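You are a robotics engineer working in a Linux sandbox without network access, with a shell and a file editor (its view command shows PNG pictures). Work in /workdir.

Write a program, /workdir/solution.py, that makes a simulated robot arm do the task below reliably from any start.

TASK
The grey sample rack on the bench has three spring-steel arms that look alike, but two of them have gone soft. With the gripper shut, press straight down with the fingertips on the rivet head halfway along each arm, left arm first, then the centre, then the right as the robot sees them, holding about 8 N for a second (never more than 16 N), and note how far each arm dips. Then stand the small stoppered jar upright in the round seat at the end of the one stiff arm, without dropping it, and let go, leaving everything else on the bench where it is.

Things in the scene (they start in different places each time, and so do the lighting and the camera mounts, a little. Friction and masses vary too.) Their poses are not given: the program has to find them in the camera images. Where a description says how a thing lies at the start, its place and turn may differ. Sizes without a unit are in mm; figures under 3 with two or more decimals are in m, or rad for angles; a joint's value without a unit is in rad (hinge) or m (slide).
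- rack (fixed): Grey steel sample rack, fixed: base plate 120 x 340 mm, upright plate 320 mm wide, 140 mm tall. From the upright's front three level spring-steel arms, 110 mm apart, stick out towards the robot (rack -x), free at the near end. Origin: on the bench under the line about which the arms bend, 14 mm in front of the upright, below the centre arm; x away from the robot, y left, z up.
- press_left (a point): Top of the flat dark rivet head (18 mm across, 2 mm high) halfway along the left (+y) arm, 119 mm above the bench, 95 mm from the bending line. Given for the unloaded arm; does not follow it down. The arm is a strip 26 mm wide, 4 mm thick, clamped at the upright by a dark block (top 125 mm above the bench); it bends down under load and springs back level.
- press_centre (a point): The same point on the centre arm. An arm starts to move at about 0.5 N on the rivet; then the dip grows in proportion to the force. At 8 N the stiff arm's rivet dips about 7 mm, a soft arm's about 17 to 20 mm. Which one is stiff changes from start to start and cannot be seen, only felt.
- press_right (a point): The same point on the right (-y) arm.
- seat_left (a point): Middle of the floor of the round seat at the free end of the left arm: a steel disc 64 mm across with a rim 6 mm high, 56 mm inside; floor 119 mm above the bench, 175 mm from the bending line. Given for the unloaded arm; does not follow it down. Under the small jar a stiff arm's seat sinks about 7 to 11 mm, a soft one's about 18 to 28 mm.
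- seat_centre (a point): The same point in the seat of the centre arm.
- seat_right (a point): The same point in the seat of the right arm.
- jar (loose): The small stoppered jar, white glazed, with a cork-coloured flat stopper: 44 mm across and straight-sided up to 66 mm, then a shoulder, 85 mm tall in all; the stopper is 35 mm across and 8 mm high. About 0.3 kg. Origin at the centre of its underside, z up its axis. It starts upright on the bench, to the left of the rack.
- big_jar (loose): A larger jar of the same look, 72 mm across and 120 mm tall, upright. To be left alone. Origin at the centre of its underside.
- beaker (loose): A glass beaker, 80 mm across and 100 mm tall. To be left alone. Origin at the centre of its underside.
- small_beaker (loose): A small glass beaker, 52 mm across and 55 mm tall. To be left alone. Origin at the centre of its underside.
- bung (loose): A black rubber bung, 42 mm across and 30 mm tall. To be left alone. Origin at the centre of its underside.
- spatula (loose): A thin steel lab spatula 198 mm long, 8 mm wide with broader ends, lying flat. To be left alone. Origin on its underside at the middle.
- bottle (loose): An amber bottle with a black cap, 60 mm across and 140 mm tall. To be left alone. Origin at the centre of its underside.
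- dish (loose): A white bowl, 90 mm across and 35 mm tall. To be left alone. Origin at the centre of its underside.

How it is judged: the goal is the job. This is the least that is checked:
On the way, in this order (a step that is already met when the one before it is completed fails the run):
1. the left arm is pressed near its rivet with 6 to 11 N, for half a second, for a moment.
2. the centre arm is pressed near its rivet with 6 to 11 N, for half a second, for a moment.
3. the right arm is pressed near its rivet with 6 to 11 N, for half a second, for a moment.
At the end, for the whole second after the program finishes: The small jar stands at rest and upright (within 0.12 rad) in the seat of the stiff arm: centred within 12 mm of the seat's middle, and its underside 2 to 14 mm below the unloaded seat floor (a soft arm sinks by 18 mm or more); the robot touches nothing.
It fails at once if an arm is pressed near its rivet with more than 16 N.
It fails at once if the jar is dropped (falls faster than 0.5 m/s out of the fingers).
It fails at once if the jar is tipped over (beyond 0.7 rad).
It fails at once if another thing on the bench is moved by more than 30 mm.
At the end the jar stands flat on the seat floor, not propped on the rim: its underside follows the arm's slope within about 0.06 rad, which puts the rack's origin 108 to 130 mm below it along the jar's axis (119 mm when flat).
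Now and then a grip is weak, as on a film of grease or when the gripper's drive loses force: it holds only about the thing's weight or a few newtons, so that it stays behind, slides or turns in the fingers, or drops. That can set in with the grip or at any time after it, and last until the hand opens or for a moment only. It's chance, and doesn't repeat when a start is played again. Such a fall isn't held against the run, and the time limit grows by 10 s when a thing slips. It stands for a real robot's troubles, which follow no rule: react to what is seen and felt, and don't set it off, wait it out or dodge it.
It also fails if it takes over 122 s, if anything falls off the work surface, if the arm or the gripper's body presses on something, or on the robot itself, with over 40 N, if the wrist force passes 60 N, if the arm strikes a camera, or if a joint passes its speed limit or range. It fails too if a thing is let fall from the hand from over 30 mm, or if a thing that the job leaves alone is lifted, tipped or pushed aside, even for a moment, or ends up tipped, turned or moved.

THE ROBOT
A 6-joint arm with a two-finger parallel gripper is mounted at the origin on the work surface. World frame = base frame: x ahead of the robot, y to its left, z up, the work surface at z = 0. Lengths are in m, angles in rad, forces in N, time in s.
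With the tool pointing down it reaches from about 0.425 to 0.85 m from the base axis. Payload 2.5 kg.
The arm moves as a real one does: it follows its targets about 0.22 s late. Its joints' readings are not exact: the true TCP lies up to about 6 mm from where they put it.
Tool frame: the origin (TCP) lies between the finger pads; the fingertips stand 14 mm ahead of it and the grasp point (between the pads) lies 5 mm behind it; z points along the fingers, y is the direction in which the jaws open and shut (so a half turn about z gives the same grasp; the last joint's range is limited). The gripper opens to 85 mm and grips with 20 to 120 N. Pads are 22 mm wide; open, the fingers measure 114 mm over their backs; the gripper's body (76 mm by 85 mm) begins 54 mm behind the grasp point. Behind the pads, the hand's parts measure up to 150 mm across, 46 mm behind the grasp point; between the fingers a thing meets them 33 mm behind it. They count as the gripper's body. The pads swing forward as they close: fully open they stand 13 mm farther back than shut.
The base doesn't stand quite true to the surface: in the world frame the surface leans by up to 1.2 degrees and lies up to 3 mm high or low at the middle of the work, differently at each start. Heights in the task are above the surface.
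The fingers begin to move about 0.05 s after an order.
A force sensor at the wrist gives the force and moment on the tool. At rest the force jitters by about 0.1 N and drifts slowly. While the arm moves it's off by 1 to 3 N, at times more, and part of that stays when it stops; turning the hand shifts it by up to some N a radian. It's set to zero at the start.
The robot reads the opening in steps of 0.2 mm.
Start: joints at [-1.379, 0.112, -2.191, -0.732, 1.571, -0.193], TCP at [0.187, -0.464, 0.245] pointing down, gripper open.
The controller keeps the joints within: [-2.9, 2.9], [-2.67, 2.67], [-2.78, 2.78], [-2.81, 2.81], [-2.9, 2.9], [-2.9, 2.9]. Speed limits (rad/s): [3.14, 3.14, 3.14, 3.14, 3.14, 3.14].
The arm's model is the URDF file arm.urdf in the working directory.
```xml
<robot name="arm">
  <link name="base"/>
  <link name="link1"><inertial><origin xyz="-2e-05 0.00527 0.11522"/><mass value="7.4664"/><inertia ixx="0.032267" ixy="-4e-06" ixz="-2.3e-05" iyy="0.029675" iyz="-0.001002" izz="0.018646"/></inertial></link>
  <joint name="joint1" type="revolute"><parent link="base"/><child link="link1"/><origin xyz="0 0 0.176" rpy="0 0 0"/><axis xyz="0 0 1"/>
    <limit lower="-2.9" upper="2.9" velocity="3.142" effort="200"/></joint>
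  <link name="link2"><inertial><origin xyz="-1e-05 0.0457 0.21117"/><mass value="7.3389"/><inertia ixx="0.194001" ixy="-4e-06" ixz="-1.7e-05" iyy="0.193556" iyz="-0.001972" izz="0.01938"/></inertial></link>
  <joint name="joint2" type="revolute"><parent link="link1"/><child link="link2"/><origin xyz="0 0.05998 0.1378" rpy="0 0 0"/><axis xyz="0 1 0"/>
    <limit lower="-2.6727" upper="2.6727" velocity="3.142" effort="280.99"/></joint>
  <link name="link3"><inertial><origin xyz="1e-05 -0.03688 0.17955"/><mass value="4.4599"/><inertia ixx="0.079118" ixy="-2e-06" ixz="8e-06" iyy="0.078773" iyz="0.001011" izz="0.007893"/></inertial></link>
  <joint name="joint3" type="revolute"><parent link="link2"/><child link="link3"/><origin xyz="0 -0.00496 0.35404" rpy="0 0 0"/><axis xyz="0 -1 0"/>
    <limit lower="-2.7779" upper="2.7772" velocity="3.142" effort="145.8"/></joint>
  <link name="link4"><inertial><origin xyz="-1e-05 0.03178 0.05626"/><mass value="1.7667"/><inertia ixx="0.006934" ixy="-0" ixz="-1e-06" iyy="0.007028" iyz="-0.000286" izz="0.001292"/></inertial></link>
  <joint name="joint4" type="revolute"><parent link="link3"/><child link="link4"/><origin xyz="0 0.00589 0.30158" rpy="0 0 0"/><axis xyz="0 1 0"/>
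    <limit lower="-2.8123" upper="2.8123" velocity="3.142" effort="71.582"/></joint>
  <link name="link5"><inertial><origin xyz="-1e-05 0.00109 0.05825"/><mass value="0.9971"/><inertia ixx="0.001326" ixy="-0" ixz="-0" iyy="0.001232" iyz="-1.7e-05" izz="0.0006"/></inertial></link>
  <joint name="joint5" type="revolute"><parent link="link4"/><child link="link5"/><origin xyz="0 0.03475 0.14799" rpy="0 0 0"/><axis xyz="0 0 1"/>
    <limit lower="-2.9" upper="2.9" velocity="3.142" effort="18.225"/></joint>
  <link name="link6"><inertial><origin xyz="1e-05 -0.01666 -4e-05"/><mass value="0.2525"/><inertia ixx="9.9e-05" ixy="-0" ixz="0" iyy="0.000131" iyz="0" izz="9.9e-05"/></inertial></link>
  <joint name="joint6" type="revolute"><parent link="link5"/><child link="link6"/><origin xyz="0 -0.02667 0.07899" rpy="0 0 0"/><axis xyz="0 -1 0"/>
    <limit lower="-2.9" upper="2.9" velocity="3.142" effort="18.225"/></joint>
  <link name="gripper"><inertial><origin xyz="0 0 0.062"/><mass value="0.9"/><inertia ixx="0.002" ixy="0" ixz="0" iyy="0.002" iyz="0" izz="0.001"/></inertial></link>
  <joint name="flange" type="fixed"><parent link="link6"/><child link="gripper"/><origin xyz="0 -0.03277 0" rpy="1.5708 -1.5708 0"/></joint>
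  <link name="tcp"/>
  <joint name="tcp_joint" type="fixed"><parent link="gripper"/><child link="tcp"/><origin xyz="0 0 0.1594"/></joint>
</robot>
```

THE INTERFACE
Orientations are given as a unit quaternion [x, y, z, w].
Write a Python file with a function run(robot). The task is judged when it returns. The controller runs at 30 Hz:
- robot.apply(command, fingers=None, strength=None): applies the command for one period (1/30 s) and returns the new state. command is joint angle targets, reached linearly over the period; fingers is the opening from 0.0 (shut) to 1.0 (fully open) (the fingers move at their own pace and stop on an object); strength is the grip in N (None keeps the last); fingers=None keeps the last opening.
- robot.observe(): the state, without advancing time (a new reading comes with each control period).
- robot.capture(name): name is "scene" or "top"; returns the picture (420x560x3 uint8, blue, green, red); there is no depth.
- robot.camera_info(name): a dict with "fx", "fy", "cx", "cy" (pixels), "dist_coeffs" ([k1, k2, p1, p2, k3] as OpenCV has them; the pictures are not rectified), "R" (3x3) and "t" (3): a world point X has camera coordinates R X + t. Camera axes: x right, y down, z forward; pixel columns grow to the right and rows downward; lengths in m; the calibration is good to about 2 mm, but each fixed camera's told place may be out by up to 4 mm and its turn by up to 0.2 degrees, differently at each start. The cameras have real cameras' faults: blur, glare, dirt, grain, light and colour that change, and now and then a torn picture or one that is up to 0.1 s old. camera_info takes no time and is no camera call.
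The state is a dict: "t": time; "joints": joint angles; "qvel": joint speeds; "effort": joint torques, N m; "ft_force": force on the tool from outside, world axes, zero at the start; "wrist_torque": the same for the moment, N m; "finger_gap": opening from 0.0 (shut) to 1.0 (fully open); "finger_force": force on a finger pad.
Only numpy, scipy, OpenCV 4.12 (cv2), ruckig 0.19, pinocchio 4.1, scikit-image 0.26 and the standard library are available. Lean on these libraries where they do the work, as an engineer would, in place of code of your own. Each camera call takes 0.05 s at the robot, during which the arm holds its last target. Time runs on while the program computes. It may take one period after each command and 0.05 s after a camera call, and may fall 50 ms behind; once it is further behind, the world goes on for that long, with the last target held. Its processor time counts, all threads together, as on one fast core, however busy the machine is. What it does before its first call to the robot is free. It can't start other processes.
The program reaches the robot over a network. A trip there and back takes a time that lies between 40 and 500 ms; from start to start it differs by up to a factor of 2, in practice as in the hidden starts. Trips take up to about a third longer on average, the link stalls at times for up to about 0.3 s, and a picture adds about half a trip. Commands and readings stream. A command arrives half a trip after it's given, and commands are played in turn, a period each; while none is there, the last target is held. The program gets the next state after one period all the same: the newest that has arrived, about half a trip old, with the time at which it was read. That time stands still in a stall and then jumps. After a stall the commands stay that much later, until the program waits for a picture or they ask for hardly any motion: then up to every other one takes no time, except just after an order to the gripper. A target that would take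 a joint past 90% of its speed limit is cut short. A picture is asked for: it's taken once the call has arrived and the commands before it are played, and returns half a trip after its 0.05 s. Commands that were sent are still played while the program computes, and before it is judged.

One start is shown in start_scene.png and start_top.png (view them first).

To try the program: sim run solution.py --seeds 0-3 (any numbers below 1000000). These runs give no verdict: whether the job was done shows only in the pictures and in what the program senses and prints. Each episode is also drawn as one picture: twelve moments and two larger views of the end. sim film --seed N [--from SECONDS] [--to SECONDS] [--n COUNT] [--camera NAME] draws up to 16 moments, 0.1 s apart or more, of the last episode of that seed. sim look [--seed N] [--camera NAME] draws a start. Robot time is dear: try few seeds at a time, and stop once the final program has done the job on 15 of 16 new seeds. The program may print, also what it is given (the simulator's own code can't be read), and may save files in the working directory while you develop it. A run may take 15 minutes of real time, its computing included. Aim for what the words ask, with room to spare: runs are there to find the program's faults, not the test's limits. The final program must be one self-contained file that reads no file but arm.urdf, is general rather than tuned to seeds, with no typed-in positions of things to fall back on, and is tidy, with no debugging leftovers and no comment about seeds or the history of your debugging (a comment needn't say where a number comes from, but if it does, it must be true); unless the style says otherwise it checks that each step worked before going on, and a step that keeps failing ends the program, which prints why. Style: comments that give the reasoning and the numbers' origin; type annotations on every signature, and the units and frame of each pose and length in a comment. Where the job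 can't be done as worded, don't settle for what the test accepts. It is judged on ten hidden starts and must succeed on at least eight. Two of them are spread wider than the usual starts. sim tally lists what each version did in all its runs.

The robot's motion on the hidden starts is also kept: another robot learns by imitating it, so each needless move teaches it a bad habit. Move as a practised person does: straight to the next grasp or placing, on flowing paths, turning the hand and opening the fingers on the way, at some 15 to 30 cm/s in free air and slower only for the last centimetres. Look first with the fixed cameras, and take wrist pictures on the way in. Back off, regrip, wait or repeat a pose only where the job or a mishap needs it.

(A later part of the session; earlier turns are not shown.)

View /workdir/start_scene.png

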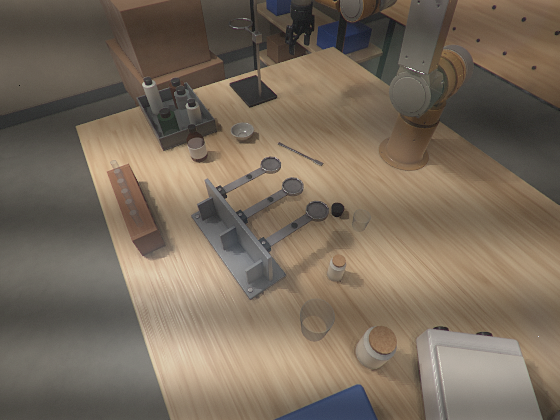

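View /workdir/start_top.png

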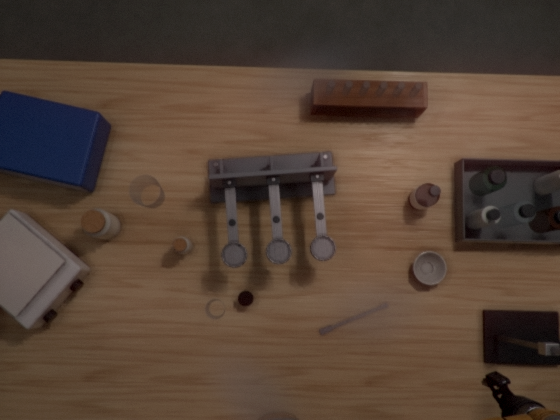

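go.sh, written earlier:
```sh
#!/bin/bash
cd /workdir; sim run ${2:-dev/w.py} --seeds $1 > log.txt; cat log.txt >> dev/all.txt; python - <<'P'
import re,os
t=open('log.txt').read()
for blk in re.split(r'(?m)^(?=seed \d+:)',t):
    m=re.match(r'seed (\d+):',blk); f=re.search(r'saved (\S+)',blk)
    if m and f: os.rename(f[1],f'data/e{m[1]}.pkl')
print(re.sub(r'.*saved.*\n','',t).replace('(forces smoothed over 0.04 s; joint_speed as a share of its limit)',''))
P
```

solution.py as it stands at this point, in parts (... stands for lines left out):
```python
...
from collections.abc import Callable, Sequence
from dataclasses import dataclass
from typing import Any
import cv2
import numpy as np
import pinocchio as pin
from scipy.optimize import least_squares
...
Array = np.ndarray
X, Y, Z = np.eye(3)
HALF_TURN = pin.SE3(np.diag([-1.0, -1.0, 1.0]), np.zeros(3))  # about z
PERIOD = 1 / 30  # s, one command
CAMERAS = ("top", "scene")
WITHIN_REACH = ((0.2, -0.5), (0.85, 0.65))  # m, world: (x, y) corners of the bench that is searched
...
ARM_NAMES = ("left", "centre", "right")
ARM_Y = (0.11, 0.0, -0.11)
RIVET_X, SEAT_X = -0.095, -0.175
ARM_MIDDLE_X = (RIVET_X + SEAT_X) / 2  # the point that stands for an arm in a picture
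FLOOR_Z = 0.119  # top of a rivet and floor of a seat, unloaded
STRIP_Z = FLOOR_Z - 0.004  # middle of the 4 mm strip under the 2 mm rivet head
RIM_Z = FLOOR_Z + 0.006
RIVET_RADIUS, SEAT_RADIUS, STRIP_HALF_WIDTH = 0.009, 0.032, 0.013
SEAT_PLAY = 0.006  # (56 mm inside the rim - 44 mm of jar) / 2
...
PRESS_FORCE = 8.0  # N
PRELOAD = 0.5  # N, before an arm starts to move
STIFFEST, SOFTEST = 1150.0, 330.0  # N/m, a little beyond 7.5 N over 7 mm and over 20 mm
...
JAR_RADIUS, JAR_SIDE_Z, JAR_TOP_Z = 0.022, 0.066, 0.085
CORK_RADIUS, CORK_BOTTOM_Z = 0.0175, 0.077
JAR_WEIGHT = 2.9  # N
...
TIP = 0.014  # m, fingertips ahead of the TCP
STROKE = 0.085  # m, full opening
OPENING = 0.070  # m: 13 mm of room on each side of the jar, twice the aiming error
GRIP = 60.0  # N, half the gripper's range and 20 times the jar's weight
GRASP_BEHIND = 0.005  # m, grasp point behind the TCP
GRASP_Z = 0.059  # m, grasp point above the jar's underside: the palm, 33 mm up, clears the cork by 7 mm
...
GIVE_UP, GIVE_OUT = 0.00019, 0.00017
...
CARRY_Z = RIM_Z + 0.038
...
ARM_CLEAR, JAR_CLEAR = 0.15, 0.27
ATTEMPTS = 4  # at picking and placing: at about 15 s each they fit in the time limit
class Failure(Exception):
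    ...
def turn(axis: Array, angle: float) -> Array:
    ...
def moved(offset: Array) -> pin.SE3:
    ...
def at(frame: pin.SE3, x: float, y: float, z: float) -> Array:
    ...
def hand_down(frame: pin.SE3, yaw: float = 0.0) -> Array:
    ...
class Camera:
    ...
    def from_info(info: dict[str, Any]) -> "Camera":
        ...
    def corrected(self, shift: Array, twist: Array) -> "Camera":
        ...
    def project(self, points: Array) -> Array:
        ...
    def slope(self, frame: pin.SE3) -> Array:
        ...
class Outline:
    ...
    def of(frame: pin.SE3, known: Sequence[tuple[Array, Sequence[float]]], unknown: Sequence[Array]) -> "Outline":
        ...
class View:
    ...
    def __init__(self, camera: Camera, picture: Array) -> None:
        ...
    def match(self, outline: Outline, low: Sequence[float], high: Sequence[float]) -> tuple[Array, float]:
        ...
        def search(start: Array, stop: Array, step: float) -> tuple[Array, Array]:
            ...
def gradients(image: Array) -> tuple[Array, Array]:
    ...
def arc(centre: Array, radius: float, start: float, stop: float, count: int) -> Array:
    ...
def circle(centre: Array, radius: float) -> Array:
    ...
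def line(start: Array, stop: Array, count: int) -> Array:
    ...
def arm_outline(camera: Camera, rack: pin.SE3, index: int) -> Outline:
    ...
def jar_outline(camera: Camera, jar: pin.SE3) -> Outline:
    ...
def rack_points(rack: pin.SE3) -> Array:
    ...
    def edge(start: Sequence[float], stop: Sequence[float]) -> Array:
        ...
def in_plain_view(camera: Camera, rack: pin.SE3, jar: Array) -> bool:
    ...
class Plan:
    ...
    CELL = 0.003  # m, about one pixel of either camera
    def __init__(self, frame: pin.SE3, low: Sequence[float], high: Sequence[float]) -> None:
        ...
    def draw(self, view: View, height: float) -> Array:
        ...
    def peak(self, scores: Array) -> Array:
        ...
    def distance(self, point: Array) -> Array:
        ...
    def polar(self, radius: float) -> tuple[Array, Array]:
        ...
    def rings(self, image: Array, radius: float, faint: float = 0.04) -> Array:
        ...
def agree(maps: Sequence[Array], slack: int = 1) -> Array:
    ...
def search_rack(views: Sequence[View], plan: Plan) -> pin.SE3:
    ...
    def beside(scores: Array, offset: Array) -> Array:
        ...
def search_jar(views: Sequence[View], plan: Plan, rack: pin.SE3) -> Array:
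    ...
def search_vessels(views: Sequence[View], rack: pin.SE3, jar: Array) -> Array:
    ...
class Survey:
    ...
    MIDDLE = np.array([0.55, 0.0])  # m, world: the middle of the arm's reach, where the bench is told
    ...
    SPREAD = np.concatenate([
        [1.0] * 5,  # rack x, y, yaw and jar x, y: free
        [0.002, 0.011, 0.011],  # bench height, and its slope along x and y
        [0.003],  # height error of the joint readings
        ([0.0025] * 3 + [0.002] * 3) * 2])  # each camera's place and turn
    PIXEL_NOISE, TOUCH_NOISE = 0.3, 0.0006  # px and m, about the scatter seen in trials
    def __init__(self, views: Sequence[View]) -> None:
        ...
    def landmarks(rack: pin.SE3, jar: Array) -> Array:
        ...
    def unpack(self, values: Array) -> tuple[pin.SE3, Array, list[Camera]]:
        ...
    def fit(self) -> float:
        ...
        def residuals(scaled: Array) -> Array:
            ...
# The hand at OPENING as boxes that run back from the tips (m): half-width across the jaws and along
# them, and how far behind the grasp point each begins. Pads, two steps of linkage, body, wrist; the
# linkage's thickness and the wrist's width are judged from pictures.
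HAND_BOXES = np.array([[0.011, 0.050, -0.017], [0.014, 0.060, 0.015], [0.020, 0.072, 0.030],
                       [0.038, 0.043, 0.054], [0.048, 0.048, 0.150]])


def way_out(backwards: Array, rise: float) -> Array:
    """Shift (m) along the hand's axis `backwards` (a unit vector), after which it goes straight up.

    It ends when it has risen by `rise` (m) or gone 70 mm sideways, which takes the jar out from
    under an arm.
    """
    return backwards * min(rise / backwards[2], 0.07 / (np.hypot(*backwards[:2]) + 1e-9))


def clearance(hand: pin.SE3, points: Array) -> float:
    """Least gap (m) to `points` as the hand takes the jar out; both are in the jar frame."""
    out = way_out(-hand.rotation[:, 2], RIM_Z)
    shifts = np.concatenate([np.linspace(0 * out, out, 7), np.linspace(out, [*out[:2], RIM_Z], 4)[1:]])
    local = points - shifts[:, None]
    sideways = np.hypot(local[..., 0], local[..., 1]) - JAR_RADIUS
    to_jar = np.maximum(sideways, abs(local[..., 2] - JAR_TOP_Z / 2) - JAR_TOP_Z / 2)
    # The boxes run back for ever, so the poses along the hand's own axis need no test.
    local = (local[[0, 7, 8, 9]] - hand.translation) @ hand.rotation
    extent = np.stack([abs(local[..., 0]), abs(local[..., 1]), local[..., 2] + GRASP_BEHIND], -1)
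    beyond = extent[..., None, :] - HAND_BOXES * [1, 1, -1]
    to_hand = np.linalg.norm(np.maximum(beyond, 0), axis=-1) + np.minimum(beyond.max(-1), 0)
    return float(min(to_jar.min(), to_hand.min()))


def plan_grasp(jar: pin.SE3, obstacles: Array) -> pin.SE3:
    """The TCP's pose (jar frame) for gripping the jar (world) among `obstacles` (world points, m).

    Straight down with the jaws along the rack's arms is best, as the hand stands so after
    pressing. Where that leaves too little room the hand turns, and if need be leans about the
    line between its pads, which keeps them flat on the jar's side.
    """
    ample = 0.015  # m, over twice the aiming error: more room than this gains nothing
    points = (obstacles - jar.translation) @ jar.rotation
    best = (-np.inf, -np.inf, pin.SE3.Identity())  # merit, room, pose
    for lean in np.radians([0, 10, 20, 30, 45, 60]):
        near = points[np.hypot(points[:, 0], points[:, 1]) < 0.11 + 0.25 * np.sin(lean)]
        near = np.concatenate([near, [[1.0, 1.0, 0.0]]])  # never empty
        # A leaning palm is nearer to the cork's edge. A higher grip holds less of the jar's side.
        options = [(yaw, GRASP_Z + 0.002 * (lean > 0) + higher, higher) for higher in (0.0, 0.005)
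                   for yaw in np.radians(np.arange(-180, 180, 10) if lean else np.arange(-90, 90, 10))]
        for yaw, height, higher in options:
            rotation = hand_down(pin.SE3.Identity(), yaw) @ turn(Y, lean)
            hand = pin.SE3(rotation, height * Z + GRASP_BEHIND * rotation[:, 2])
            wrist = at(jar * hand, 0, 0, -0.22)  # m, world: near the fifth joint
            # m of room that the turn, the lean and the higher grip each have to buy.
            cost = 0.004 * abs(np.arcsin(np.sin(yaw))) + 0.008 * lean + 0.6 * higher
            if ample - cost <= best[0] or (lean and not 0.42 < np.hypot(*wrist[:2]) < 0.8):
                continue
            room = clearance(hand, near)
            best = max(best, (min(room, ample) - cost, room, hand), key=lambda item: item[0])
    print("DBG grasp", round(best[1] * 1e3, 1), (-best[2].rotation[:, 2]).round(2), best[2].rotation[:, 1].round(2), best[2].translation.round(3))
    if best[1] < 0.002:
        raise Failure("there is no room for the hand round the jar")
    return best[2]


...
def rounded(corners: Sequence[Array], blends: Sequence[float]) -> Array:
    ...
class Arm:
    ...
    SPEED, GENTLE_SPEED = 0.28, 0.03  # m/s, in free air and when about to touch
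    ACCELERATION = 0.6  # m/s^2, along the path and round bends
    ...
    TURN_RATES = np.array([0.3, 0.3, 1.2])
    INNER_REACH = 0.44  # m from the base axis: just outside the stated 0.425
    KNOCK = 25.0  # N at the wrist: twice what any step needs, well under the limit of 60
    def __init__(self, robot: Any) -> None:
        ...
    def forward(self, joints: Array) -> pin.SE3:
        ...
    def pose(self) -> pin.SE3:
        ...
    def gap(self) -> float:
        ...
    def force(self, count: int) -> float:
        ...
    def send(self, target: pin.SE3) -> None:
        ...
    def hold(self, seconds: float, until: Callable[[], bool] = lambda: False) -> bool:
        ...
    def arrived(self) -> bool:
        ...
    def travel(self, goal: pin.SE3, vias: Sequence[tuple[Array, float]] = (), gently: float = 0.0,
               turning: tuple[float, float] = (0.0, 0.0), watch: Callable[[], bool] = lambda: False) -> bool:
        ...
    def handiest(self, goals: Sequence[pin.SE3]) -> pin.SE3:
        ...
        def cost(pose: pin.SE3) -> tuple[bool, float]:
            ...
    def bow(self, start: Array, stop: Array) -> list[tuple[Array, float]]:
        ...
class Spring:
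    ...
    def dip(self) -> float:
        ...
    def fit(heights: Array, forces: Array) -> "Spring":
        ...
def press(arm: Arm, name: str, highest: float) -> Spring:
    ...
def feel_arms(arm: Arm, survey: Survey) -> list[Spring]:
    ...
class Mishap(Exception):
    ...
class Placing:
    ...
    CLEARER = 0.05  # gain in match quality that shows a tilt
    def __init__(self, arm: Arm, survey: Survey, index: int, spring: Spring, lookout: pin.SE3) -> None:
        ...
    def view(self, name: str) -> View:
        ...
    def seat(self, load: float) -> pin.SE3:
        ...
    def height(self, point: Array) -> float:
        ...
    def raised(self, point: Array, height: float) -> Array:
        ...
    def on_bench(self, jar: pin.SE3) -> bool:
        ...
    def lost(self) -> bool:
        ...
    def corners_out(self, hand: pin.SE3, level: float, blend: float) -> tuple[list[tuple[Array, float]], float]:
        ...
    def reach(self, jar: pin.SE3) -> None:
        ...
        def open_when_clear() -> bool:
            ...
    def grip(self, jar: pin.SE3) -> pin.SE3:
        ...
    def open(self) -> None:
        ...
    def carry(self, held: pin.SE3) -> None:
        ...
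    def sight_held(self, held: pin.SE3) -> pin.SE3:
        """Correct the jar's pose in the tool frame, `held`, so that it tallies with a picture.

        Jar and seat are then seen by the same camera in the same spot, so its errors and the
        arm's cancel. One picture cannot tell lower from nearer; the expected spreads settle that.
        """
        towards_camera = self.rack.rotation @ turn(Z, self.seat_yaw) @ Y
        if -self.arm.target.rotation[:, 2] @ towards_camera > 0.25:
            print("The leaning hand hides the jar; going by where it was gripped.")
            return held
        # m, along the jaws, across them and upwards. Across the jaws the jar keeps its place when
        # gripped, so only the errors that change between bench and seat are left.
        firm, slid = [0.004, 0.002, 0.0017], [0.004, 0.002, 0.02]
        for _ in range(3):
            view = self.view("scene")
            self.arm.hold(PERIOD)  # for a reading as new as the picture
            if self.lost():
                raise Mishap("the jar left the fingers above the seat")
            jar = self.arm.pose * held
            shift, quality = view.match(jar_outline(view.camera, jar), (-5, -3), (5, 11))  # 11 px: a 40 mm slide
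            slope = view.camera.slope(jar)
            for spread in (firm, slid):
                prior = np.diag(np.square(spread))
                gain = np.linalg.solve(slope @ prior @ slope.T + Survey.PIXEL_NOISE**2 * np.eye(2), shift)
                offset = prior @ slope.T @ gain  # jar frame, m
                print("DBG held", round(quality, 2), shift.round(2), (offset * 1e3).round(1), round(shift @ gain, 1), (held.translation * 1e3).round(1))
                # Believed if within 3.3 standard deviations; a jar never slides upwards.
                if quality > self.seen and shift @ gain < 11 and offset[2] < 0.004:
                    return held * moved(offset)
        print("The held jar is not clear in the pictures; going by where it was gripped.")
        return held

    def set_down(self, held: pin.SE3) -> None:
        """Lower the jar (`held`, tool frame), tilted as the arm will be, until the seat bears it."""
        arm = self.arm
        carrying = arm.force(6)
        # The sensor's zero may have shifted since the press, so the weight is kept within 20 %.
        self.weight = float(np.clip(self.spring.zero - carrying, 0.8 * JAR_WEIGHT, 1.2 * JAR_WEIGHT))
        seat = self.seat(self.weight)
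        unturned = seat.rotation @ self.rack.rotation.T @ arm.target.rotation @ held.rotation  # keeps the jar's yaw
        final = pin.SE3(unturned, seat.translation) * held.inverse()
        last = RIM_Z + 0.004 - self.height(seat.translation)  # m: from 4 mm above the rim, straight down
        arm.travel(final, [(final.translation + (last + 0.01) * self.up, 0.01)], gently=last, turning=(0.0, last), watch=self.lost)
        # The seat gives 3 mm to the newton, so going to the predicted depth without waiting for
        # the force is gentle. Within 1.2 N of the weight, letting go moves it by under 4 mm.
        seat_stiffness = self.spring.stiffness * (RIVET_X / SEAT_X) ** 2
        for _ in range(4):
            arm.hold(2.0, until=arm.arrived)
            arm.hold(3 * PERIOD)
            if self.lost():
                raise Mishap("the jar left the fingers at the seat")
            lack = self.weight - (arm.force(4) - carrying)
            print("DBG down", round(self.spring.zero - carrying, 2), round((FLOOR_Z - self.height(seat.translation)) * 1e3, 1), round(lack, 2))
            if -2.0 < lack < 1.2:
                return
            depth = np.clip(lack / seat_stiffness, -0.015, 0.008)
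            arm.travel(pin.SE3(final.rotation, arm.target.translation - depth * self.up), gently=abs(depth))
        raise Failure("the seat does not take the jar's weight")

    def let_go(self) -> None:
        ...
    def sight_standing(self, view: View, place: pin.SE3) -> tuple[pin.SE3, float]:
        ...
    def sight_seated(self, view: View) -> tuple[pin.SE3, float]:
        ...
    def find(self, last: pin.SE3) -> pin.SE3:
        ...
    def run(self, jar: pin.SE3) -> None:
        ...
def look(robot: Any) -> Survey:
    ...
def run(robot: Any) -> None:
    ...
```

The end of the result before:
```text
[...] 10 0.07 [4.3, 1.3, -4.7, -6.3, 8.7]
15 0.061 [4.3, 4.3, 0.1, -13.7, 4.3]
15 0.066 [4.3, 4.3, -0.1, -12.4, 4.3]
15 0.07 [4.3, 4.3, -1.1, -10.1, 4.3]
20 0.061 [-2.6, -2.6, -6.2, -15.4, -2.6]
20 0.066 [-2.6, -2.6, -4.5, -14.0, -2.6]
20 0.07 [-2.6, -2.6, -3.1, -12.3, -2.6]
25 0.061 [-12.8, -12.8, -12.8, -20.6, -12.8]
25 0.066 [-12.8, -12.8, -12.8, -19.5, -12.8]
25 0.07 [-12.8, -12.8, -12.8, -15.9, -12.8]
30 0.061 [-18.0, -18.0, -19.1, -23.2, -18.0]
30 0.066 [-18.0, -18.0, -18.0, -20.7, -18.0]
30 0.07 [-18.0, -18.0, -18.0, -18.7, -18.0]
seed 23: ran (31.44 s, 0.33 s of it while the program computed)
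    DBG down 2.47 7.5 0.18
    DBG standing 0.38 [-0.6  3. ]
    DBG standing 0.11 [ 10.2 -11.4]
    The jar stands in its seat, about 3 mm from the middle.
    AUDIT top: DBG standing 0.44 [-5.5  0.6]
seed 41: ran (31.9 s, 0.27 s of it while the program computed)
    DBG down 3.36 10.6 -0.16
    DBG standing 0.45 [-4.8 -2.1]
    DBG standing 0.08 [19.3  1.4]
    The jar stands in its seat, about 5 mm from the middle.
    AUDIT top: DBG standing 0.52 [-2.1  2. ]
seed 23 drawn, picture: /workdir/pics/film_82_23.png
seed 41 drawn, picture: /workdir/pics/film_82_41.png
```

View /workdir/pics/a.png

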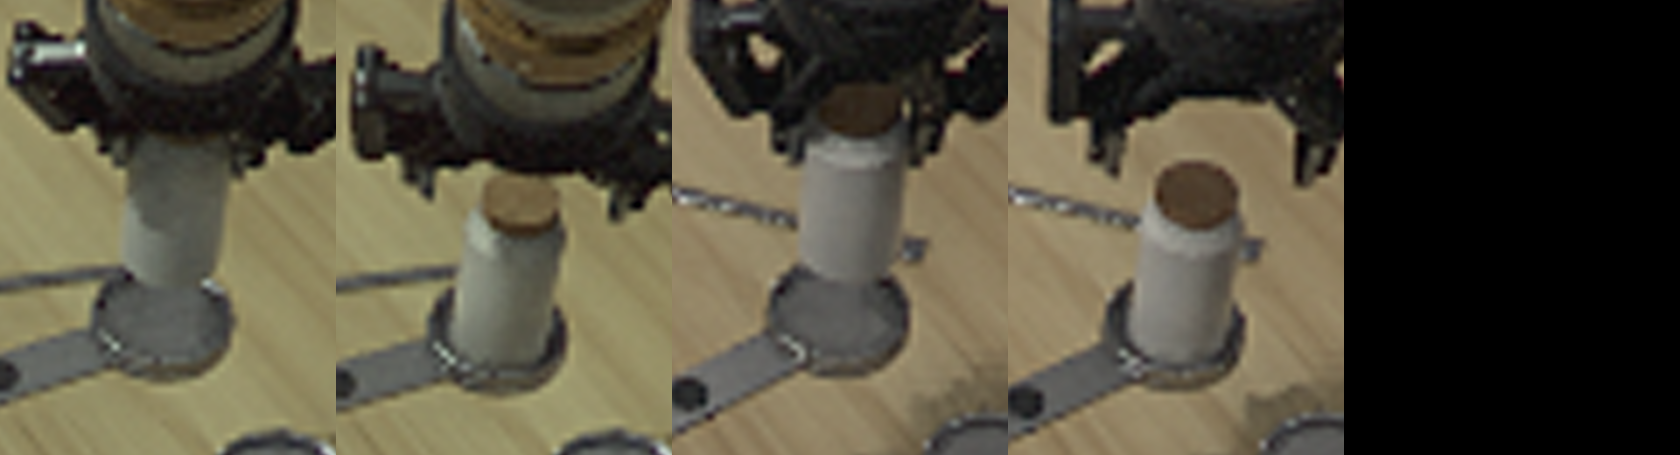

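```bash
cd /workdir; python - <<'E'
s=open('solution.py').read()
def rep(a,b):
    global s
    assert s.count(a)==1,a
    s=s.replace(a,b)
rep("np.radians([0, 10, 20, 30, 45, 60]):","np.radians([0, 10, 17, 24, 32, 45, 60]):  # at 60 deg the wrist just clears the big jar")
rep('''    local = (local[[0, 7, 8, 9]] - hand.translation) @ hand.rotation
    extent = np.stack([abs(local[..., 0]), abs(local[..., 1]), local[..., 2] + GRASP_BEHIND], -1)
    beyond = extent[..., None, :] - HAND_BOXES * [1, 1, -1]
    to_hand = np.linalg.norm(np.maximum(beyond, 0), axis=-1) + np.minimum(beyond.max(-1), 0)
    return float(min(to_jar.min(), to_hand.min()))
''','''    return float(min(to_jar.min(), distances_to_hand(hand, local[[0, 7, 8, 9]]).min()))


def past_hand(outline: Outline, camera: Camera, hand: pin.SE3) -> Outline:
    """The strokes of `outline` that the gripper's body and the wrist (TCP at `hand`, world) leave in view."""
    middles = outline.strokes.mean(1, keepdims=True)
    rays = middles + (camera.pose.translation - middles) * np.arange(0.01, 0.3, 0.01)[:, None]
    seen = distances_to_hand(hand, rays)[..., -2:].min((1, 2)) > 0
    return Outline(outline.strokes[seen], outline.changes[seen])
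''')
rep('''def way_out(''','''def distances_to_hand(hand: pin.SE3, points: Array) -> Array:
    """Distance (m, negative inside) from `points` (..., 3) to each of the boxes of the TCP pose `hand`."""
    local = (points - hand.translation) @ hand.rotation
    extent = np.stack([abs(local[..., 0]), abs(local[..., 1]), local[..., 2] + GRASP_BEHIND], -1)
    beyond = extent[..., None, :] - HAND_BOXES * [1, 1, -1]
    return np.linalg.norm(np.maximum(beyond, 0), axis=-1) + np.minimum(beyond.max(-1), 0)


def way_out(''')
a=s.index("        towards_camera = "); b=s.index("    def set_down(")
s=s[:a]+'''        camera = self.cameras["scene"]
        outline = past_hand(jar_outline(camera, self.arm.target * held), camera, self.arm.target)
        if len(outline.strokes) < 8:
            print("The leaning hand hides the jar; going by where it was gripped.")
            return held
        # m, along the jaws, across them and upwards. Across the jaws the jar keeps its place when
        # gripped, so only the errors that change between bench and seat are left.
        firm, slid = [0.004, 0.002, 0.0017], [0.004, 0.002, 0.02]
        if outline.changes.any(1).sum() >= 6:  # the cork shows; 11 px down is a slide of 40 mm
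            spreads, low, high, least, noise = [firm, slid], (-5, -3), (5, 11), self.seen, [0.3, 0.3]
        else:  # the body's sides alone say little about height
            spreads, low, high, least, noise = [firm], (-4, -2), (4, 2), ARM_CLEAR, [0.3, 1.5]

        for _ in range(3):
            view = self.view("scene")
            self.arm.hold(PERIOD)  # for a reading as new as the picture
            if self.lost():
                raise Mishap("the jar left the fingers above the seat")
            jar = self.arm.pose * held
            shift, quality = view.match(past_hand(jar_outline(camera, jar), camera, self.arm.pose), low, high)
            slope = camera.slope(jar)
            for spread in spreads:
                prior = np.diag(np.square(spread))
                gain = np.linalg.solve(slope @ prior @ slope.T + np.diag(np.square(noise)), shift)
                offset = prior @ slope.T @ gain  # jar frame, m
                print("DBG held", len(outline.strokes), round(quality, 2), shift.round(2), (offset * 1e3).round(1), round(shift @ gain, 1), (held.translation * 1e3).round(1))
                # Believed if within 3.3 standard deviations; a jar never slides upwards.
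                if quality > least and shift @ gain < 11 and offset[2] < 0.004:
                    return held * moved(offset)
        print("The held jar is not clear in the pictures; going by where it was gripped.")
        return held

'''+s[b:]
rep("    if best[1] < 0.002:","    if best[1] < -0.005:")
open('solution.py','w').write(s)
E
dev/go.sh 23,58 | grep -v cand; python dev/plot.py data/e58.pkl 15;  sim film --seed 58 --from 17 --to 24 --n 16 --camera scene
```

View /workdir/pics/a.png

```text
seed 23: ran (40.5 s, 0.31 s of it while the program computed)
  peaks : {'wrist_N': 8.6, 'joint_speed': 0.29}
  printed:
    DBG survey [0.27 0.27 0.25 0.38 0.34 0.41 0.38 0.46] 0.25
    DBG press 8.2 [-0.2 -4.3  8.3] 0.13 -6.4
    The left arm dips 15.6 mm under 8 N.
    DBG press 8.13 [ 2.4 -2.   8.2] 0.0 -2.5
    The centre arm dips 16.7 mm under 8 N.
    DBG press 8.07 [-2.3 -1.2  8. ] -0.01 -2.3
    The right arm dips 7.5 mm under 8 N.
    The right arm is the stiff one.
    DBG grasp 14.1 [0.09 0.52 0.85] [-0.98  0.17  0.  ] [-0.    -0.003  0.057]
    DBG grip 41.9 61.8
    DBG held 10 0.26 [ 0.25 -0.08] [-0.7 -0.   0. ] 0.0 [-31.9   0.   48.4]
    DBG down 2.49 7.5 0.1
    DBG standing 0.29 [3.6 7.2]
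    DBG propped [0.294 0.181 0.187]
    DBG standing 0.13 [ 6.2 21.6]
    The jar is not flat in its seat.
    DBG grip 41.6 63.5
    DBG held 24 0.41 [ 0.08 -0.92] [-0.  -1.8  1.3] 1.8 [ 0.1  0.  55. ]
    DBG down 2.94 9.1 -1.85
    DBG standing 0.45 [-4.1 -3.5]
    DBG propped [0.447 0.299 0.347 0.362 0.365 0.311 0.285 0.298 0.333 0.355 0.338 0.295]
    The jar stands in its seat, about 5 mm from the middle.
    AUDIT top: DBG standing 0.52 [-4.8 -3.9]
seed 58: ran (30.79 s, 0.54 s of it while the program computed)
  peaks : {'wrist_N': 8.91, 'joint_speed': 0.4}
  printed:
    DBG survey [0.28 0.29 0.28 0.42 0.37 0.39 0.38 0.18] 0.15
    DBG press 7.84 [-1.8  0.7  8. ] 0.13 -9.1
    The left arm dips 17.3 mm under 8 N.
    DBG press 7.98 [-6.1  0.8  8.2] 0.24 -4.5
    The centre arm dips 7.0 mm under 8 N.
    DBG press 7.85 [-3.7  2.1  8.1] 0.18 -4.1
    The right arm dips 15.5 mm under 8 N.
    The centre arm is the stiff one.
    DBG grasp -1.0 [ 0.07 -0.4   0.91] [0.98 0.17 0.  ] [-0.     0.002  0.056]
    DBG grip 41.6 62.9
    DBG held 29 0.49 [-0.42  1.08] [ 0.8  2.2 -1.3] 2.2 [25.1  0.  52.3]
    DBG down 5.65 10.1 0.89
    DBG standing 0.41 [0.1 0.6]
    DBG propped [0.407 0.332 0.368 0.359 0.349 0.34  0.351 0.354 0.325 0.308 0.298]
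    DBG standing 0.26 [  2.7 -26.2]
    The jar stands in its seat, about 1 mm from the middle.
    AUDIT top: DBG standing 0.63 [ 3.3 -2.2]
seed 23 drawn, picture: /workdir/pics/film_84_23.png
seed 58 drawn, picture: /workdir/pics/film_84_58.png
2 run

picture: /workdir/pics/part_1_58.png
```

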